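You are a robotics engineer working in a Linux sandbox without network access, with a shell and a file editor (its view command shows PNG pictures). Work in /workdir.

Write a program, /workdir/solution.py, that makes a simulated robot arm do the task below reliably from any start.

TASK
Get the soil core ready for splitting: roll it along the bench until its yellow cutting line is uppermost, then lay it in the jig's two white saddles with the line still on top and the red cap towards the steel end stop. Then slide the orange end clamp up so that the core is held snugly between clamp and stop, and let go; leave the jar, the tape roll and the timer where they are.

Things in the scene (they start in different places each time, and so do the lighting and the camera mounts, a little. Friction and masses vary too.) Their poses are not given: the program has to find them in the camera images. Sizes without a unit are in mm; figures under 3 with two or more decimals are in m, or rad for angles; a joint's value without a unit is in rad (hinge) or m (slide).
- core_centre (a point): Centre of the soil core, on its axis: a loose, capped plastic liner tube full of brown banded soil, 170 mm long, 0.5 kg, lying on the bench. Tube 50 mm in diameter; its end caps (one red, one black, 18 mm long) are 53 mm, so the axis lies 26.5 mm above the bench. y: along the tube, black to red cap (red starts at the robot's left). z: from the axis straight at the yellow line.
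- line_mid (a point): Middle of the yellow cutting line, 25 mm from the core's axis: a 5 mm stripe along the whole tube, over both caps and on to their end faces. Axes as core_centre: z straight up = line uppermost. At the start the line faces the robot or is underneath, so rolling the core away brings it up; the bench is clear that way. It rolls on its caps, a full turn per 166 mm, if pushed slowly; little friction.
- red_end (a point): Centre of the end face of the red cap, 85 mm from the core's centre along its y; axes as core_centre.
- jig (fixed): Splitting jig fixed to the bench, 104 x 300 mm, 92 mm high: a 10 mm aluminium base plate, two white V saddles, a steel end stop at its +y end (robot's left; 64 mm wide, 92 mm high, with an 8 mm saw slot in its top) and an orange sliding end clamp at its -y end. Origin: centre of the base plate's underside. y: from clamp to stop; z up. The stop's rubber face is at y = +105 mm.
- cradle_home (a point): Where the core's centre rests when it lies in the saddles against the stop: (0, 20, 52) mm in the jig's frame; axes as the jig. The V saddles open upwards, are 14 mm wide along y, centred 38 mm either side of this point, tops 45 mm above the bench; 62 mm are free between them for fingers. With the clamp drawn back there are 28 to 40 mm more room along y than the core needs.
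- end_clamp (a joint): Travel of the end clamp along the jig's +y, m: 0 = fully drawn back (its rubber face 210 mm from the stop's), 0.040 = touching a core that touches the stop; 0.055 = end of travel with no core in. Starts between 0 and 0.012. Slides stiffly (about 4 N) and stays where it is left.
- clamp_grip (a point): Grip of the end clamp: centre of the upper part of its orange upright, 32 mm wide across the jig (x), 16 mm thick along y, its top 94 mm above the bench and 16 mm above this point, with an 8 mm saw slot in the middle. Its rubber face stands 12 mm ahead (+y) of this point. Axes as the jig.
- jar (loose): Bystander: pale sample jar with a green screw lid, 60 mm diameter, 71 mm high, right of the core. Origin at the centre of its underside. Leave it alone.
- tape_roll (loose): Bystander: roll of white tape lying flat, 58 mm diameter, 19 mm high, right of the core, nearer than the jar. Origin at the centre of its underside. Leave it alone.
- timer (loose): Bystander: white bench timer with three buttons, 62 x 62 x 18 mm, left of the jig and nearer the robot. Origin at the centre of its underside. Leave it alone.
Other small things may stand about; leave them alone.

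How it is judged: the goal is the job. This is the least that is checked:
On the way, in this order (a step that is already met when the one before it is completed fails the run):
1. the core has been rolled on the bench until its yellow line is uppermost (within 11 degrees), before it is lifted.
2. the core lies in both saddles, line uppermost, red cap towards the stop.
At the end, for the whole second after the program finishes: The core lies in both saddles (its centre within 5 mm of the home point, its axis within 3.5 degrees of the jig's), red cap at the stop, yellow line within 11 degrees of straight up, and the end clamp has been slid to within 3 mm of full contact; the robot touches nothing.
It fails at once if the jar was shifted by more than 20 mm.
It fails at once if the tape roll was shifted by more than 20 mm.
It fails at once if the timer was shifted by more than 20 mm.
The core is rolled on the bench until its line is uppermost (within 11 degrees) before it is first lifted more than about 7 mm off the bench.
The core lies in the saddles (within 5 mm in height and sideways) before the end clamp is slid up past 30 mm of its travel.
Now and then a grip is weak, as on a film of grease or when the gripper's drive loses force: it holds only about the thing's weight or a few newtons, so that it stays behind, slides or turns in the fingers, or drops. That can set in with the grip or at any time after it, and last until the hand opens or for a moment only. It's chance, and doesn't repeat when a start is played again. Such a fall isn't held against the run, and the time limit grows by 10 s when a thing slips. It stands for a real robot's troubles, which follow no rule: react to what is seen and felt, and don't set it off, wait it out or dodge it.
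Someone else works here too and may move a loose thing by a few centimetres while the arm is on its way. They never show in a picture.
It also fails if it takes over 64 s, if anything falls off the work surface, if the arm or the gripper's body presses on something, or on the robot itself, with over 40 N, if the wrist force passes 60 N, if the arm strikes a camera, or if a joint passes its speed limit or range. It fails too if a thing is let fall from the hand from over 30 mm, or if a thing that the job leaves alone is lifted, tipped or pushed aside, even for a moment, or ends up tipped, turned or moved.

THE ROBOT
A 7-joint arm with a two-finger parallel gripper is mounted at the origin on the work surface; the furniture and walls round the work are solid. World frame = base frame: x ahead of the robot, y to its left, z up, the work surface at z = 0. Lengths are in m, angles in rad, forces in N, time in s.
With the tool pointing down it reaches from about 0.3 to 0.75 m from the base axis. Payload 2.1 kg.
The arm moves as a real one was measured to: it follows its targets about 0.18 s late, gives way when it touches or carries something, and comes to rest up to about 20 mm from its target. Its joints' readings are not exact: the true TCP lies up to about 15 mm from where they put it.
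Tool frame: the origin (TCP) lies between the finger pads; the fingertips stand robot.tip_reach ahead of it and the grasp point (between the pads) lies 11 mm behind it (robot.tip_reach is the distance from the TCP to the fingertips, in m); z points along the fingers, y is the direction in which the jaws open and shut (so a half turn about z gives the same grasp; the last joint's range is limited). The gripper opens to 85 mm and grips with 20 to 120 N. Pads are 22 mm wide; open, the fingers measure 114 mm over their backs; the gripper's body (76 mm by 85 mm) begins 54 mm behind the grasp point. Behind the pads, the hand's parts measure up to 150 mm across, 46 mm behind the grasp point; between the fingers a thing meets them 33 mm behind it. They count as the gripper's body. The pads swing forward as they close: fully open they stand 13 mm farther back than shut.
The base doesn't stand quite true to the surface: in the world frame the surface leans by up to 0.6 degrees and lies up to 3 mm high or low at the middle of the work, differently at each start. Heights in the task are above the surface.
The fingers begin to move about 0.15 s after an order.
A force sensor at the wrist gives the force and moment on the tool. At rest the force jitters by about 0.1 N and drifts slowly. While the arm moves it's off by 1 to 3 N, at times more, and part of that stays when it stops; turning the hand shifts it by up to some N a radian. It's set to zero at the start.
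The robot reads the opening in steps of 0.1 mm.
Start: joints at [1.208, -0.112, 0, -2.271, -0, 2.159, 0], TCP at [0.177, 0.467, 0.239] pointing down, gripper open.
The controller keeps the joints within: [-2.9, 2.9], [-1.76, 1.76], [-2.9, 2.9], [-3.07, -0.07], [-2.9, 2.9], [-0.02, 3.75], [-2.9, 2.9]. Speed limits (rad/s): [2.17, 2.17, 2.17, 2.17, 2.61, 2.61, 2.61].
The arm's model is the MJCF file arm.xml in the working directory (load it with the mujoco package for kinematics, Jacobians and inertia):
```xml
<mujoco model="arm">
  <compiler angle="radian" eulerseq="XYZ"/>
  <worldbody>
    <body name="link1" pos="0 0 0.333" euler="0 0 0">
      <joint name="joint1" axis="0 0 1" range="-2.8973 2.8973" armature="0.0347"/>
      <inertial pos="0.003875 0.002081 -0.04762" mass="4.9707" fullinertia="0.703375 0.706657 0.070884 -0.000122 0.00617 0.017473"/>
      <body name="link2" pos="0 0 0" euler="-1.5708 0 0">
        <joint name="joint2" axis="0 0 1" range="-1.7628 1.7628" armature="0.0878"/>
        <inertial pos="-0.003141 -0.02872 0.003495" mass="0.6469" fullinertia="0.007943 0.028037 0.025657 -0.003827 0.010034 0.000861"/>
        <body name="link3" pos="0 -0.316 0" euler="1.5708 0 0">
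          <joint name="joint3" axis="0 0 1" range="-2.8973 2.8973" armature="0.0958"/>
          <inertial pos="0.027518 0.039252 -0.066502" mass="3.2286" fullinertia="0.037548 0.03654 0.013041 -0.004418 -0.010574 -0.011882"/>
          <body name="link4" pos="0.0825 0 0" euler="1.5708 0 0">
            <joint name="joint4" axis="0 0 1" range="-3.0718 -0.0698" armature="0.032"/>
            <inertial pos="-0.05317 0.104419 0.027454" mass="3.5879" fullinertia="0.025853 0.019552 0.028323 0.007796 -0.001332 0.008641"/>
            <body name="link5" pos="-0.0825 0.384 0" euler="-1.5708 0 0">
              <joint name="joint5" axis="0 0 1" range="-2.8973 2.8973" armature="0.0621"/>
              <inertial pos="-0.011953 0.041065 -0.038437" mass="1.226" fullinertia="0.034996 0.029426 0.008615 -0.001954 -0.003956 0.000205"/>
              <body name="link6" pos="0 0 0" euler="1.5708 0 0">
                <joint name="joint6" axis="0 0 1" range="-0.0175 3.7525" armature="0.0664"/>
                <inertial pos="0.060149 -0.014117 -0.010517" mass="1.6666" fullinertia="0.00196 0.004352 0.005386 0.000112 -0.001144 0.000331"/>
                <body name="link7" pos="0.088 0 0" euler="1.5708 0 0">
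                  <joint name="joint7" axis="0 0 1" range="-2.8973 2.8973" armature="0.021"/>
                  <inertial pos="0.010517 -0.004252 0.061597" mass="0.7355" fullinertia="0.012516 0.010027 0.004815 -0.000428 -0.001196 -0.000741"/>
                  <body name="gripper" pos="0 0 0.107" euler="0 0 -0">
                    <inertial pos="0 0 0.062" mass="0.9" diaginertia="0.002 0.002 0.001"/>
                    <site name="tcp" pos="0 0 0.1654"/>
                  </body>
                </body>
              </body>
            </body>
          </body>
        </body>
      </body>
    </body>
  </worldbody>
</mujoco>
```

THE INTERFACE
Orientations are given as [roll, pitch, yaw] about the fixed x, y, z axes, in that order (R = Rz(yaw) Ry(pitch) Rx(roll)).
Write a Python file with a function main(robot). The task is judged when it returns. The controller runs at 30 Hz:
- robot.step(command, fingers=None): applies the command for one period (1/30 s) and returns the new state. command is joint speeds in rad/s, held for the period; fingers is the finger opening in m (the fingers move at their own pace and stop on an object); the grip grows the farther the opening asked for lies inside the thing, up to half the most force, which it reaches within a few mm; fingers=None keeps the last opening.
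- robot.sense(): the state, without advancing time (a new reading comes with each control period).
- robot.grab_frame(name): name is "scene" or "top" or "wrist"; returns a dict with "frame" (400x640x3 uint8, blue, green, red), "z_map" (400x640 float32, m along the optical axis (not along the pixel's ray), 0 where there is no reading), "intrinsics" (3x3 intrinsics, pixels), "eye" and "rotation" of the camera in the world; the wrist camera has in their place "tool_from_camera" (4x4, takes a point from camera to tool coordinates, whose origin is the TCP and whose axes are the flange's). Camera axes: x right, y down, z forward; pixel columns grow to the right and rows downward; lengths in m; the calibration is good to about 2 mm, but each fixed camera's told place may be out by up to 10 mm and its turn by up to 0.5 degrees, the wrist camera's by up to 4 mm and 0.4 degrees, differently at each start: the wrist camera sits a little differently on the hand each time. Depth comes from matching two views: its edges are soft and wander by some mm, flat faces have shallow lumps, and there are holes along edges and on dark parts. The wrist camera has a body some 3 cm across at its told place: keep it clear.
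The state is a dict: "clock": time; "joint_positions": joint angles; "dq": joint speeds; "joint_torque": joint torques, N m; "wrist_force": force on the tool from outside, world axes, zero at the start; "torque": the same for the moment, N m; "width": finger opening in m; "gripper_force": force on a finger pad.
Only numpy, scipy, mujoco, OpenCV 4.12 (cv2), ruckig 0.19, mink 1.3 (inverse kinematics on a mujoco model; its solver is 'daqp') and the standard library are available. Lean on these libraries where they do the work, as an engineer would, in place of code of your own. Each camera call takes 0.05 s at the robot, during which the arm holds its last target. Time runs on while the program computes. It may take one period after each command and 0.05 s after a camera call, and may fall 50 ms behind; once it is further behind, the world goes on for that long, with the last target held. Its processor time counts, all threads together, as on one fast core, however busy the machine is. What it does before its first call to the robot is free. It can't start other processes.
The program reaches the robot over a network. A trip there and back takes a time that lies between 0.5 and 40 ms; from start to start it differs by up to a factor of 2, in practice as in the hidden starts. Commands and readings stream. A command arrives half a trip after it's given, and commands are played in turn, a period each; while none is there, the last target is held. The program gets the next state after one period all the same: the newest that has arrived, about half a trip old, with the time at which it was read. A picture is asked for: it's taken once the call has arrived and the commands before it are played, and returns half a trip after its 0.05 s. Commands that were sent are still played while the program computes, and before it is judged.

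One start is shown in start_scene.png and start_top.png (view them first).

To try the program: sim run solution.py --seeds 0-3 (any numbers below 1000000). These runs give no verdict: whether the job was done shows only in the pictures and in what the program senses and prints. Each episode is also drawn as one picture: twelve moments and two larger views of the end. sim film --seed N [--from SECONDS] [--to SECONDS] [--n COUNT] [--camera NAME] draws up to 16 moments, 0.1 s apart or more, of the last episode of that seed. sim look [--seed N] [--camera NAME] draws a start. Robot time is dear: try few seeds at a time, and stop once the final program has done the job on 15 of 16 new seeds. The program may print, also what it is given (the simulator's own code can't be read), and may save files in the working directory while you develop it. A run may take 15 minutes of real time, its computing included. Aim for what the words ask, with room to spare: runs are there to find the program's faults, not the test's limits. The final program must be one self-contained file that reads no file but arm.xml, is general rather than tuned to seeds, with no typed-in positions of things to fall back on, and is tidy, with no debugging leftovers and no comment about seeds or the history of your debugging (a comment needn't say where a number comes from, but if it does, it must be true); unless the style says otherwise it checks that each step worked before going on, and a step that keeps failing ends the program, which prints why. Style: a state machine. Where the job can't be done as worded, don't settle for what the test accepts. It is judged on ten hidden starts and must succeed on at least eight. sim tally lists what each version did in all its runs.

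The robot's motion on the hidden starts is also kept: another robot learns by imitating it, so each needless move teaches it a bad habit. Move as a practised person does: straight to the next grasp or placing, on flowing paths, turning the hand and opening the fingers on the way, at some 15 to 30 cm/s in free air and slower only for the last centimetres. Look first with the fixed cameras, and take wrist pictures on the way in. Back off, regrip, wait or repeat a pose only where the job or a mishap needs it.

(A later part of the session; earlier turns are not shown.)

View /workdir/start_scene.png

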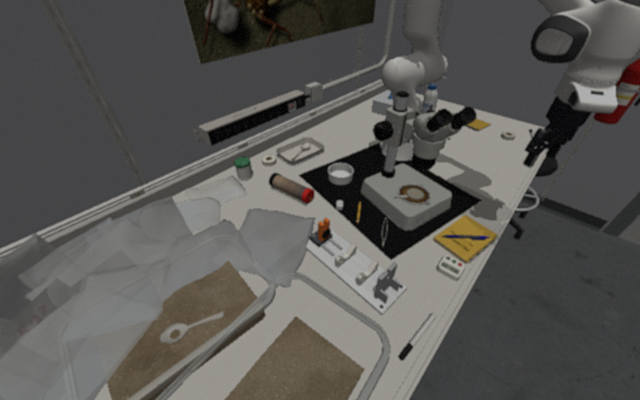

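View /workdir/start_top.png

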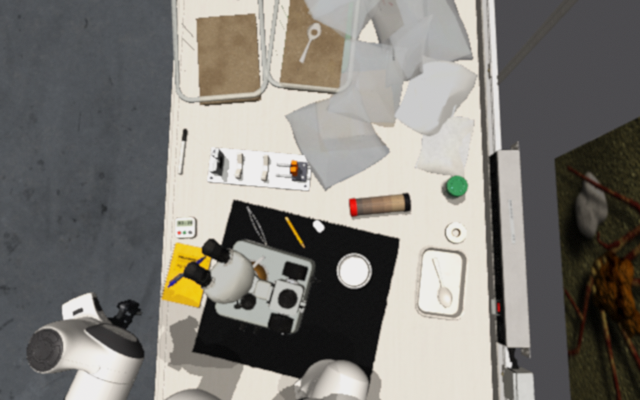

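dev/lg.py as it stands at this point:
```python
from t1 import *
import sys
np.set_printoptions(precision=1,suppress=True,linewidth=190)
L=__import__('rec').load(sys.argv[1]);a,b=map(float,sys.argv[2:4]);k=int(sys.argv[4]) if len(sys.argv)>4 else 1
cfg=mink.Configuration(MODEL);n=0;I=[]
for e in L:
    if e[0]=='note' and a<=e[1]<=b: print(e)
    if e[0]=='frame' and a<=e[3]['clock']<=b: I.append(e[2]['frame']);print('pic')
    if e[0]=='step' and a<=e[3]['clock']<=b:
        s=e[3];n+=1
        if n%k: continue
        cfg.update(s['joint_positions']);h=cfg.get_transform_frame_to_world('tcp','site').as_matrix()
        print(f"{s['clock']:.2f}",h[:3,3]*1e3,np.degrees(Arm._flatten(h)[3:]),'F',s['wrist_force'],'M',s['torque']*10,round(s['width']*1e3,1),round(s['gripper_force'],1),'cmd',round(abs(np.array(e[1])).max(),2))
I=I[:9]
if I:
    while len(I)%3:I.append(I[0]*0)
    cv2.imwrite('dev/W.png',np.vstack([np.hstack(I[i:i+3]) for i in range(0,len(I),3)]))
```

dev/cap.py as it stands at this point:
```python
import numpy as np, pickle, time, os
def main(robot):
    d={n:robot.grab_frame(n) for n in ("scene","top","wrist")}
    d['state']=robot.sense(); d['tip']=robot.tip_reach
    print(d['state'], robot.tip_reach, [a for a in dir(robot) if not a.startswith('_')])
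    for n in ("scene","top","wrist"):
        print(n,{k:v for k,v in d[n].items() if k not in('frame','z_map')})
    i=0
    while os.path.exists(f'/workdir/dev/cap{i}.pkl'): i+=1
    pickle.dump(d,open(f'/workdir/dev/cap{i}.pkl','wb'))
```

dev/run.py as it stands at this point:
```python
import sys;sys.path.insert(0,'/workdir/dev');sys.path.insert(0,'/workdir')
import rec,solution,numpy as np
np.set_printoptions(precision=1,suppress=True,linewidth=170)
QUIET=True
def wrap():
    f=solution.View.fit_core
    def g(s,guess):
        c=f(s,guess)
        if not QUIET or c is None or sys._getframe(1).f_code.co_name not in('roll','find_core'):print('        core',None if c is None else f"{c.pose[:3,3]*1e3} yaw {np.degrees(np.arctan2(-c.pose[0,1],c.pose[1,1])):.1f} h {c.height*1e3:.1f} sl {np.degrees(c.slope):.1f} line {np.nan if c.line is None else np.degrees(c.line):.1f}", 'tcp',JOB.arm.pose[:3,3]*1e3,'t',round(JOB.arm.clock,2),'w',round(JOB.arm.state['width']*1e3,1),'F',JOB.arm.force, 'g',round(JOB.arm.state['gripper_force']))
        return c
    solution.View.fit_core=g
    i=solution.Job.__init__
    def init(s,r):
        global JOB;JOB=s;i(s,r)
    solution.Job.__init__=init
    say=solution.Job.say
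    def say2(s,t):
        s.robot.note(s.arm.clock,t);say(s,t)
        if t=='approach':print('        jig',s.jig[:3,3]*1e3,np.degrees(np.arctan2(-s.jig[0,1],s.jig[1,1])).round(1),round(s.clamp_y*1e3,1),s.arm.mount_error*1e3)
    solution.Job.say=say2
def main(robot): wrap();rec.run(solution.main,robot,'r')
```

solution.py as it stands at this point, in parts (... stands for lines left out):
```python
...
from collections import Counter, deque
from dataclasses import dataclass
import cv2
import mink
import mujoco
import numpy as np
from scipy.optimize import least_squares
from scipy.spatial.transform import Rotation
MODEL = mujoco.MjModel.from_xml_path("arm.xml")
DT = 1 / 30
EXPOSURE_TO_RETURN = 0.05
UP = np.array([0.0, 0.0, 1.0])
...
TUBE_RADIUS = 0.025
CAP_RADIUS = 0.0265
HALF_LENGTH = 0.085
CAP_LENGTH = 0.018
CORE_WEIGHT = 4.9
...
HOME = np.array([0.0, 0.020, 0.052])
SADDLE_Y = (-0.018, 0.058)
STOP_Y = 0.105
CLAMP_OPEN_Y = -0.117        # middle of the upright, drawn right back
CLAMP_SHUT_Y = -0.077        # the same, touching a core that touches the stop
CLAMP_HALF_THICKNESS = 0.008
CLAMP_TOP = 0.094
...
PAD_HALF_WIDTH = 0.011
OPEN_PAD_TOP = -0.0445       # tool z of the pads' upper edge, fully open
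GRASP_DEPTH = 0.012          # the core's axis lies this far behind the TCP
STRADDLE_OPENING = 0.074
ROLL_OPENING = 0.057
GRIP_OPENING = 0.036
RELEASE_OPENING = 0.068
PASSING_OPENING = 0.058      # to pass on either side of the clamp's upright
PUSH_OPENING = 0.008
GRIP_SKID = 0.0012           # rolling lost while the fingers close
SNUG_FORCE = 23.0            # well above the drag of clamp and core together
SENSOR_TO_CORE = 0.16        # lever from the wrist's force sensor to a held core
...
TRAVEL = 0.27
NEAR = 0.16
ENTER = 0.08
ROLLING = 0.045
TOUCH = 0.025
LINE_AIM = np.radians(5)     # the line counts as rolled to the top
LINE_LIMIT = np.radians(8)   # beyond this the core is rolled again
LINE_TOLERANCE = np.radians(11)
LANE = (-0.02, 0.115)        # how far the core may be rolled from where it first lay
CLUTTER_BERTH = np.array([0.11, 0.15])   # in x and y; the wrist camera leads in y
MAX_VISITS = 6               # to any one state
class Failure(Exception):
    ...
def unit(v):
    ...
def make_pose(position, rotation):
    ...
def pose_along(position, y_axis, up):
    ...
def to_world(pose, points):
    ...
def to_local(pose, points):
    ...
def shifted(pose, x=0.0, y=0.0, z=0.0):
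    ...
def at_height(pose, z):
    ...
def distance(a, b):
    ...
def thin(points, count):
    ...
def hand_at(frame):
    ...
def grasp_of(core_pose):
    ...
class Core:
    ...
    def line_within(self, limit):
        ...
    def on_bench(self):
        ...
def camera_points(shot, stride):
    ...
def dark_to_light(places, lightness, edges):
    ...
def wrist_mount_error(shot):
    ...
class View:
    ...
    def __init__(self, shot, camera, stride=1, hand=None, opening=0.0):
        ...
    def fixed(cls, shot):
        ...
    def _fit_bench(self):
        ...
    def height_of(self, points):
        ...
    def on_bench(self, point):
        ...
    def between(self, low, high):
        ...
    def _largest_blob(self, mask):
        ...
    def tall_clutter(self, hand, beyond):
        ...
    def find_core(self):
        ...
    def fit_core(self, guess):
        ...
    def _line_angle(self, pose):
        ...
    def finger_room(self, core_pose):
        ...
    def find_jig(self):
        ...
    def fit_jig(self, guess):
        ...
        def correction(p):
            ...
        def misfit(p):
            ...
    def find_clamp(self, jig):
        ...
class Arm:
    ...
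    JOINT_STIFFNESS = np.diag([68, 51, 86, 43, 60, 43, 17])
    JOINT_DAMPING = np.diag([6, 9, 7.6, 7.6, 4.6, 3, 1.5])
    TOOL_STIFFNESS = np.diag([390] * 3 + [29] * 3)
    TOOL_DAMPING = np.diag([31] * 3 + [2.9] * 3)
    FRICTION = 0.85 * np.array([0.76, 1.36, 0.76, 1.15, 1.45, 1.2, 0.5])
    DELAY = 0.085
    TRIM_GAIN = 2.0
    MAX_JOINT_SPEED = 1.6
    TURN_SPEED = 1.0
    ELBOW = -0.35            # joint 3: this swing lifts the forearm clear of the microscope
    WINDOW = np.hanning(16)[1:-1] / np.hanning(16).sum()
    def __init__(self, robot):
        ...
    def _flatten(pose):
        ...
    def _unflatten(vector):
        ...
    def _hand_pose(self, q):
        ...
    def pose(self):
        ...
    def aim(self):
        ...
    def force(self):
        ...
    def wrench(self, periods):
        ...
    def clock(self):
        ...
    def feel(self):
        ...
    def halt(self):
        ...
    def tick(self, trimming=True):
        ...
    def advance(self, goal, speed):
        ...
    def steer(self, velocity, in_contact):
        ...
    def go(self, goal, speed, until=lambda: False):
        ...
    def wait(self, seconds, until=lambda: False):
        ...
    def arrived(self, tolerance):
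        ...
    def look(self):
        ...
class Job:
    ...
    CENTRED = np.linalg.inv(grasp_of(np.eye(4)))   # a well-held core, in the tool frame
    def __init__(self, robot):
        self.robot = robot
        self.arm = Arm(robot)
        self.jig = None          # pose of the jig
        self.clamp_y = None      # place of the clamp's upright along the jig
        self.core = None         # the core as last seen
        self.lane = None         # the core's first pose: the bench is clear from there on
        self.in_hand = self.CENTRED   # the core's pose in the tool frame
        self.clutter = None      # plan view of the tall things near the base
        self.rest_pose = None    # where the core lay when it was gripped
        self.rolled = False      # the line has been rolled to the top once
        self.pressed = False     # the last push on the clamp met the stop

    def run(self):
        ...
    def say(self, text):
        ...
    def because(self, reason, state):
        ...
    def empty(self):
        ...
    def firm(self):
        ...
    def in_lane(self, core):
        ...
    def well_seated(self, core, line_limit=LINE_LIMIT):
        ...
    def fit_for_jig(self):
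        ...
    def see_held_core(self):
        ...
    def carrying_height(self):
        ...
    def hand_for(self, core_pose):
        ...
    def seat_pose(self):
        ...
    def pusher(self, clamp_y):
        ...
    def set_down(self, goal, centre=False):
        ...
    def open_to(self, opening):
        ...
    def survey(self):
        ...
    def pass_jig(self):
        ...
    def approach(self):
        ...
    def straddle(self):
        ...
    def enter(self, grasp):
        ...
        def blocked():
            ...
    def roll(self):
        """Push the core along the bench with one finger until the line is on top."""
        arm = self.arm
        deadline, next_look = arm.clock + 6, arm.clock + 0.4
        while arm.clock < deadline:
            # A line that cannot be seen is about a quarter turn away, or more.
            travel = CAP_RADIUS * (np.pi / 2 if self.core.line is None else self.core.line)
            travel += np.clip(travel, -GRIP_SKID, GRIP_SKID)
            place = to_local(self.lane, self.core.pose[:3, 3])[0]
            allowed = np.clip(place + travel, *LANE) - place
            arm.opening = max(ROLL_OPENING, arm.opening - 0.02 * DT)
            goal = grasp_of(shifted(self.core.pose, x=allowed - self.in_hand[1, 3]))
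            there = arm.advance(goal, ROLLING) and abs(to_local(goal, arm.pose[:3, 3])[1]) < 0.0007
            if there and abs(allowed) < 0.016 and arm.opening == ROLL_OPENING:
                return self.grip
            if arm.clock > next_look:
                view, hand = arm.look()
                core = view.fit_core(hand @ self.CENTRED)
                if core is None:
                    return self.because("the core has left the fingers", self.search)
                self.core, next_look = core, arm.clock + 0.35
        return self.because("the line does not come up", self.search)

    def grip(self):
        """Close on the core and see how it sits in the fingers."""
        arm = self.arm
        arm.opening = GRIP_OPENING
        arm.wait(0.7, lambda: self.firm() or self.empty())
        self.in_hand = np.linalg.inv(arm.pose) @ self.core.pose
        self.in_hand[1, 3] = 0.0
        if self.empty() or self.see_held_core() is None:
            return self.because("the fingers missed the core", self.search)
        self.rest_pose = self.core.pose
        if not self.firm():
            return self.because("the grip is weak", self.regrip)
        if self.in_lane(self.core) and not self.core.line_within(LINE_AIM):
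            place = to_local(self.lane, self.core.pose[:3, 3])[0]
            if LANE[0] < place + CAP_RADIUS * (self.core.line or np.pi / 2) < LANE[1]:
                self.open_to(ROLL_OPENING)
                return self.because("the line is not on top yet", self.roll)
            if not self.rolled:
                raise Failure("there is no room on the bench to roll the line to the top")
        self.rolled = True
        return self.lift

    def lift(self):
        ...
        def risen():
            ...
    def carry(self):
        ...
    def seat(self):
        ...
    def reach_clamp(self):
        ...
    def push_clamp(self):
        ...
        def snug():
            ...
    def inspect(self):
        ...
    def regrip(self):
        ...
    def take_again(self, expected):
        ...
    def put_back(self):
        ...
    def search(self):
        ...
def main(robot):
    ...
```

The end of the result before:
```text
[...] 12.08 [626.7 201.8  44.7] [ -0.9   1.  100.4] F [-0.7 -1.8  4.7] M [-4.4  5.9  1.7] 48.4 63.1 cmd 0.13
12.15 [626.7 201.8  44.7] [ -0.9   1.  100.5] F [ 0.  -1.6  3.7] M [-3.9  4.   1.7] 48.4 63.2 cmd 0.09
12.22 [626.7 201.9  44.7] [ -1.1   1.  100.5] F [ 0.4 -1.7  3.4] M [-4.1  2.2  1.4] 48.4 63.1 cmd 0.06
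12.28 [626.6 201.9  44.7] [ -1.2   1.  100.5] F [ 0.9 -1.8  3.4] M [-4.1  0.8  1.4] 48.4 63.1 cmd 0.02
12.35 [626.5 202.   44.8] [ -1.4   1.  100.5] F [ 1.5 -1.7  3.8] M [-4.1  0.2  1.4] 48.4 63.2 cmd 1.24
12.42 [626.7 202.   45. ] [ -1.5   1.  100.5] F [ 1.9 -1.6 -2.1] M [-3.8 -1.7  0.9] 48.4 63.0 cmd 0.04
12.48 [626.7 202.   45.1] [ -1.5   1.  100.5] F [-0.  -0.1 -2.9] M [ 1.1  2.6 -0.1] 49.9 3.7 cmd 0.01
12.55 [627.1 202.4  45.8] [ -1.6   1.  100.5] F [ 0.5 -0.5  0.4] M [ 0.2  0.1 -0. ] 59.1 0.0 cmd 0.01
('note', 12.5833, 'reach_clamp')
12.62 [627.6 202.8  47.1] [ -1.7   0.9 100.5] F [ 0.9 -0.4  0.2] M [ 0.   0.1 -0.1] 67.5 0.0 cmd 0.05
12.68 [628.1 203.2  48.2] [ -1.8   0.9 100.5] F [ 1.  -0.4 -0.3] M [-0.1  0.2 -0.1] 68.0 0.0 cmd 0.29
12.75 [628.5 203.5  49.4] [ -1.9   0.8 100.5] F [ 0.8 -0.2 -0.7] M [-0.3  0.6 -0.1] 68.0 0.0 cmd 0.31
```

```bash
cd /workdir; python - <<'E'
s=open('solution.py').read()
def rep(a,b):
    global s
    assert s.count(a)==1,a
    s=s.replace(a,b)
rep("x=allowed - self.in_hand[1, 3]","x=allowed - self.jaw_middle")
rep("self.in_hand = self.CENTRED   # the core's pose in the tool frame","self.in_hand = None      # the core's pose in the tool frame\n        self.jaw_middle = 0.0    # tool y at which the camera sees a gripped core")
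rep('''            return self.because("the grip is weak", self.regrip)
''','''            return self.because("the grip is weak", self.regrip)
        self.jaw_middle = self.in_hand[1, 3]
''')
open('solution.py','w').write(s)
E
cat > dev/fault.py <<'E'
import sys;sys.path.insert(0,'/workdir/dev');sys.path.insert(0,'/workdir')
import run,rec,solution
def make(cond,dur,w=.07):
    def main(robot):
        run.wrap()
        def prog(r):
            st=r.step;t0=[None]
            def step(c,fingers=None):
                a=run.JOB.arm
                if t0[0] is None and a.state['gripper_force']>25 and cond(a.pose[:3,3]): t0[0]=a.clock;print('FAULT',a.clock)
                if t0[0] is not None and a.clock<t0[0]+dur: fingers=max(fingers,w)
                return st(c,fingers=fingers)
            r.step=step;solution.main(r)
        rec.run(prog,robot,'r')
    return main
E
mk(){ printf "import sys;sys.path.insert(0,'/workdir/dev')\nimport fault\nmain=fault.make($2)\n" > dev/f$1.py; }
mk A "lambda p:True,.5,.051"; mk B "lambda p:p[2]>.07,.3"; mk C "lambda p:p[1]>.03,.3"; mk D "lambda p:p[1]>.15,.3"
rm -f dev/r*.pkl; for f in A B C D; do echo == $f; sim run dev/f$f.py --seeds 10 | grep -vE "s  (survey|pass_jig)$|jig \[|core \["; done
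```

```text
== A
seed 10: ran (21.41 s, 0.33 s of it while the program computed)
  peaks (forces smoothed over 0.04 s; joint_speed as a share of its limit): {'wrist_N': 25.09, 'joint_speed': 0.36}
  printed:
      2.8 s  approach
      4.0 s  straddle
      5.5 s  roll
      7.0 s  grip
      7.3 s  lift
    FAULT 7.3333
      7.8 s    the core slips in the fingers
      7.8 s  regrip
      8.5 s  roll
     10.7 s  grip
     10.9 s  lift
     11.4 s  carry
     13.4 s  seat
     15.3 s  reach_clamp
     16.7 s  push_clamp
     18.6 s  inspect
     19.8 s  done: line +1.9 deg from the top, clamp at 40 mm
    saved r 0
seed 10 drawn, picture: /workdir/pics/film_25_10.png
1 run
== B
seed 10: ran (24.13 s, 0.46 s of it while the program computed)
  peaks (forces smoothed over 0.04 s; joint_speed as a share of its limit): {'wrist_N': 25.28, 'joint_speed': 0.36}
  printed:
      2.9 s  approach
      4.1 s  straddle
      5.5 s  roll
      7.1 s  grip
      7.4 s  lift
      7.8 s  carry
    FAULT 8.1083
      8.8 s    the core has dropped
      8.8 s  search
            core None tcp [575.9   7.  209.9] t 9.93 w 74.0 F [-1.1 -0.5  1.9] g 0
            core None tcp [575.6   7.1 210.3] t 10.29 w 74.0 F [-0.3 -0.4 -0. ] g 0
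            core None tcp [575.6   7.1 210.3] t 10.29 w 74.0 F [-0.3 -0.4 -0. ] g 0
            core None tcp [575.6   7.1 210.3] t 10.65 w 74.0 F [-0.3 -0.3 -0.1] g 0
            core None tcp [575.5   7.1 209.9] t 11.02 w 74.0 F [-0.2 -0.2  0. ] g 0
     11.0 s  approach
     11.8 s  straddle
     13.2 s  grip
     13.6 s  lift
     14.0 s  carry
     15.8 s  seat
     17.9 s  reach_clamp
     19.2 s  push_clamp
     21.1 s  inspect
     22.4 s  done: line +5.8 deg from the top, clamp at 40 mm
    saved r 1
seed 10 drawn, picture: /workdir/pics/film_26_10.png
1 run
== C
seed 10: ran (12.98 s, 0.33 s of it while the program computed)
  peaks (forces smoothed over 0.04 s; joint_speed as a share of its limit): {'wrist_N': 6.07, 'joint_speed': 0.36}
  printed:
      2.9 s  approach
      4.1 s  straddle
      5.5 s  roll
      7.1 s  grip
      7.4 s  lift
      7.8 s  carry
    FAULT 9.175
            core None tcp [589.6 206.4 147.8] t 9.82 w 47.0 F [-0.1 -1.1  0.6] g 0
      9.8 s    the core has turned in the fingers
      9.8 s  put_back
            core None tcp [590.6 221.  145.8] t 9.91 w 36.4 F [-0.4 -0.5  0.9] g 0
      9.9 s    the core has dropped
      9.9 s  search
     11.4 s  stopped: the core lies out of the hand's reach
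    saved r 2
seed 10 drawn, picture: /workdir/pics/film_27_10.png
1 run
== D
seed 10: ran (33.98 s, 0.52 s of it while the program computed)
  peaks (forces smoothed over 0.04 s; joint_speed as a share of its limit): {'wrist_N': 28.23, 'joint_speed': 0.36}
  printed:
      2.8 s  approach
      4.1 s  straddle
      5.5 s  roll
      7.1 s  grip
      7.4 s  lift
      7.8 s  carry
    FAULT 9.6333
      9.8 s  seat
     10.9 s  reach_clamp
     11.5 s    the core does not lie right in the saddles
     11.5 s  search
     13.0 s  approach
     13.4 s  straddle
     14.9 s  grip
     15.3 s  lift
     15.7 s  put_back
     20.5 s  roll
     23.1 s  grip
     23.4 s  lift
     23.9 s  carry
     25.8 s  seat
     27.6 s  reach_clamp
     29.0 s  push_clamp
     31.0 s  inspect
     32.2 s  done: line +0.4 deg from the top, clamp at 40 mm
    saved r 3
seed 10 drawn, picture: /workdir/pics/film_28_10.png
1 run
```

View /workdir/pics/film_27_10.png

```bash
cd /workdir; python dev/lg.py 0 7.8 11 4; python dev/lg.py 3 19 23.2 5; python dev/lg.py 1 9.5 14 1000
```

View /workdir/dev/W.png

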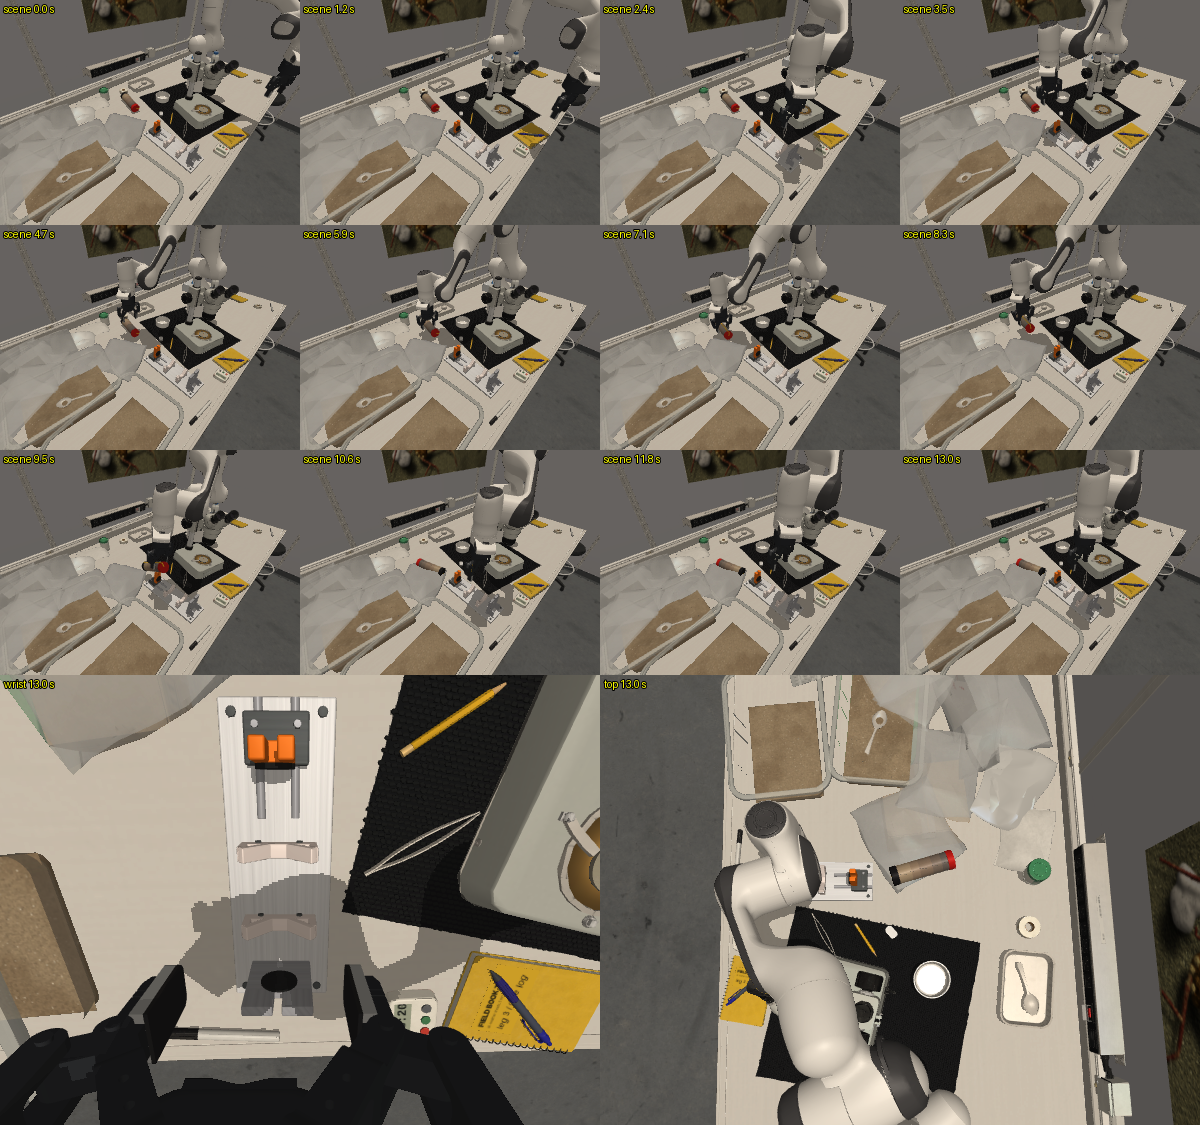

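```text
7.92 [ 571.5 -195.3   59.2] [-1.3  0.4 77.8] F [-0.3 -0.6  3.2] M [ 0.3  0.3 -0. ] 52.4 0.0 cmd 0.08
8.05 [ 568.  -195.4   51.2] [-0.6  0.5 77.7] F [-0.1 -0.8 -0.1] M [-0.1  0.3 -0.2] 71.1 0.0 cmd 0.06
pic
8.23 [ 563.7 -197.    35.8] [ 0.   1.  77.6] F [-1.3  0.2 -0. ] M [-0.4  0.1 -0.1] 74.0 0.0 cmd 0.28
8.37 [ 563.7 -197.2   29.1] [-0.1  1.  77.2] F [-0.7  0.   0.3] M [-0.3 -0.1 -0.1] 74.0 0.0 cmd 0.18
('note', 8.4667, 'roll')
8.50 [ 564.3 -197.4   21.5] [-0.3  0.9 77. ] F [ 0.5 -0.7 -0.3] M [-0.1  0.2 -0.1] 74.0 0.0 cmd 0.06
8.63 [ 565.2 -198.3   15.7] [-0.4  0.9 76.9] F [-0.6 -0.1  0.1] M [-0.4 -0.1 -0.1] 73.5 0.0 cmd 0.39
8.77 [ 565.9 -198.6   15.7] [-0.5  0.9 76.9] F [-0.5 -0.3 -0.6] M [-0.3  0.2 -0.1] 70.9 0.0 cmd 0.06
8.90 [ 567.5 -198.6   18.5] [-0.8  0.9 76.9] F [-1.  -0.1 -0.2] M [-0.2  0.2 -0.3] 68.2 0.0 cmd 0.15
pic
9.08 [ 568.6 -198.5   20.4] [-1.   0.8 76.9] F [ 0.1 -0.6  0.2] M [-0.2  0.2 -0.2] 65.3 0.0 cmd 0.1
9.22 [ 568.7 -198.1   20.4] [-1.   0.8 76.9] F [ 0.1 -0.5 -0.1] M [ 0.   0.3 -0.2] 62.9 0.0 cmd 0.03
pic
9.40 [ 568.5 -197.5   20.1] [-0.9  0.8 77. ] F [-0.1 -0.6 -0.3] M [ 0.1  0.5 -0. ] 59.4 0.0 cmd 0.09
9.53 [ 568.5 -197.5   20.1] [-0.9  0.8 77. ] F [-0.1 -0.4 -0.3] M [-0.1  0.4 -0.1] 57.6 0.0 cmd 0.07
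9.67 [ 568.2 -197.5   19.9] [-0.9  0.8 77. ] F [-0.  -0.2 -0.1] M [-0.1  0.3 -0.1] 57.0 0.0 cmd 0.02
pic
9.86 [ 566.9 -197.4   19.4] [-0.8  0.8 77.2] F [-0.5 -0.3  0. ] M [-0.2  0.4 -0.1] 57.0 0.0 cmd 0.07
9.99 [ 566.7 -197.3   19.5] [-0.8  0.8 77.2] F [-0.4 -0.2 -0.2] M [-0.3  0.2 -0. ] 57.0 0.0 cmd 0.07
10.12 [ 566.7 -197.2   20. ] [-0.8  0.8 77.4] F [-0.4 -0.1  0. ] M [-0.2  0.2 -0.1] 57.0 0.0 cmd 0.05
pic
10.31 [ 566.1 -196.9   20.6] [-0.8  0.7 77.4] F [-0.3 -0.3 -0.1] M [-0.2  0.2 -0.1] 57.0 0.0 cmd 0.17
10.44 [ 565.3 -196.8   20.8] [-0.7  0.8 77.5] F [ 0.1 -0.7 -0.3] M [-0.2  0.2 -0.1] 57.0 0.0 cmd 0.05
10.57 [ 564.5 -197.    21. ] [-0.6  0.9 77.8] F [-0.  -0.3 -0.3] M [-0.1  0.1 -0.1] 57.0 0.0 cmd 0.07
pic
('note', 10.6583, 'grip')
10.76 [ 564.  -196.8   21.4] [-0.6  0.9 77.8] F [-0.2 -0.6  0.1] M [-0.4  0.  -0.1] 57.0 0.1 cmd 0.1
10.89 [ 564.6 -196.8   22.8] [-0.7  0.9 77.8] F [ 0.1 -0.4 -3.2] M [ 0.1 -0.9 -0.7] 48.4 62.4 cmd 0.02
pic
('note', 10.9417, 'lift')
19.13 [ 517.2 -187.5   21.7] [-0.5  0.7 77.2] F [-1.5  0.1 -1.4] M [ 0.4  4.4 -0. ] 48.4 63.1 cmd 0.05
19.30 [ 517.2 -187.5   21.6] [-0.6  0.5 77.2] F [-3.1  0.8  1.2] M [1.7 9.  0.1] 48.4 63.1 cmd 0.04
19.47 [ 517.4 -187.5   21.8] [-0.6  0.5 77.2] F [-0.5 -0.5 -2.3] M [-0.8  1.2 -0.1] 49.9 3.7 cmd 0.02
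pic
19.68 [ 521.3 -188.2   25.7] [-1.1  0.5 77.3] F [0.1 0.1 0.2] M [-0.2  0.3  0. ] 74.0 0.0 cmd 0.03
19.85 [ 522.  -188.    26.6] [-1.2  0.5 77.3] F [-0.1 -0.4  0.4] M [-0.4  0.3 -0.2] 74.0 0.0 cmd 0.06
20.02 [ 522.8 -186.    26.7] [-1.2  0.6 77.6] F [-0.5 -1.2 -0.1] M [-0.2  0.3 -0.1] 74.0 0.0 cmd 0.07
20.18 [ 523.  -185.1   26.7] [-1.2  0.6 77.7] F [-0.1 -0.1 -0.2] M [-0.1  0.5 -0.2] 74.0 0.0 cmd 0.02
20.35 [ 522.4 -185.9   26.7] [-1.1  0.6 77.6] F [ 0.1 -0.5 -0.5] M [-0.3  0.4 -0.2] 74.0 0.0 cmd 0.02
('note', 20.4833, 'roll')
20.52 [ 521.1 -185.8   25.9] [-0.9  0.6 77.5] F [ 0.4 -0.4  0.3] M [-0.4  0.3 -0. ] 74.0 0.0 cmd 0.04
20.68 [ 519.4 -185.6   23.9] [-0.6  0.6 77.5] F [ 0.1 -0.5  0.2] M [-0.3 -0.  -0.2] 72.9 0.0 cmd 0.24
20.85 [ 517.7 -184.8   20.7] [ 0.1  0.5 77.5] F [-0.4 -0.7 -0.6] M [-0.1  0.6 -0. ] 69.5 0.0 cmd 0.19
pic
21.07 [ 525.8 -186.3   19.1] [ 0.2  0.4 77.3] F [-4.9  0.8  3.3] M [ 3.  14.4  0.9] 65.4 2.1 cmd 0.11
21.23 [ 531.1 -187.5   19.5] [ 0.2  0.4 77.4] F [-0.7 -0.5  0.1] M [-0.3  0.  -0.1] 62.9 0.0 cmd 0.08
pic
21.45 [ 535.1 -188.5   20.9] [-0.1  0.5 77.5] F [-0.1 -0.1 -0.3] M [-0.2 -0.1 -0.2] 58.7 0.0 cmd 0.03
21.62 [ 535.1 -188.5   20.9] [-0.1  0.5 77.5] F [-0.3 -0.2 -0.2] M [-0.2  0.3 -0.1] 57.1 0.0 cmd 0.04
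pic
21.83 [ 535.3 -188.5   21.1] [-0.1  0.5 77.5] F [-0.2 -0.4 -0.3] M [-0.3  0.  -0.2] 57.0 0.0 cmd 0.05
22.00 [ 535.3 -188.5   21.1] [-0.1  0.5 77.5] F [-0.2 -0.4 -0.2] M [-0.3  0.1 -0.1] 57.0 0.0 cmd 0.06
22.17 [ 535.4 -188.5   21.1] [-0.2  0.5 77.5] F [ 0.  -0.6 -0.2] M [-0.1  0.1 -0.1] 57.0 0.0 cmd 0.03
pic
22.39 [ 535.8 -188.6   21.4] [-0.2  0.5 77.5] F [-0.3 -0.2 -0.1] M [-0.2  0.  -0.2] 57.0 0.0 cmd 0.05
22.56 [ 535.8 -188.8   21.4] [-0.2  0.5 77.5] F [-0.1 -0.5 -0.3] M [-0.3  0.  -0.1] 57.0 0.0 cmd 0.05
pic
22.77 [ 536.  -189.    21.6] [-0.2  0.5 77.5] F [ 0.1 -0.3 -0.2] M [-0.3  0.2 -0.1] 57.0 0.0 cmd 0.13
22.94 [ 536.9 -189.2   22.2] [-0.3  0.5 77.5] F [-0.4 -0.3 -0.2] M [-0.2  0.2 -0.2] 57.0 0.0 cmd 0.01
pic
('note', 23.0917, 'grip')
23.16 [ 537.6 -189.3   22.6] [-0.4  0.5 77.5] F [-0.2 -0.3 -0. ] M [-0.3  0.1 -0.1] 57.0 0.0 cmd 0.09
pic
pic
pic
pic
pic
pic
pic
pic
pic
('note', 11.0167, 'approach')
pic
('note', 11.7583, 'straddle')
pic
('note', 13.175, 'grip')
pic
('note', 13.5583, 'lift')
pic
```

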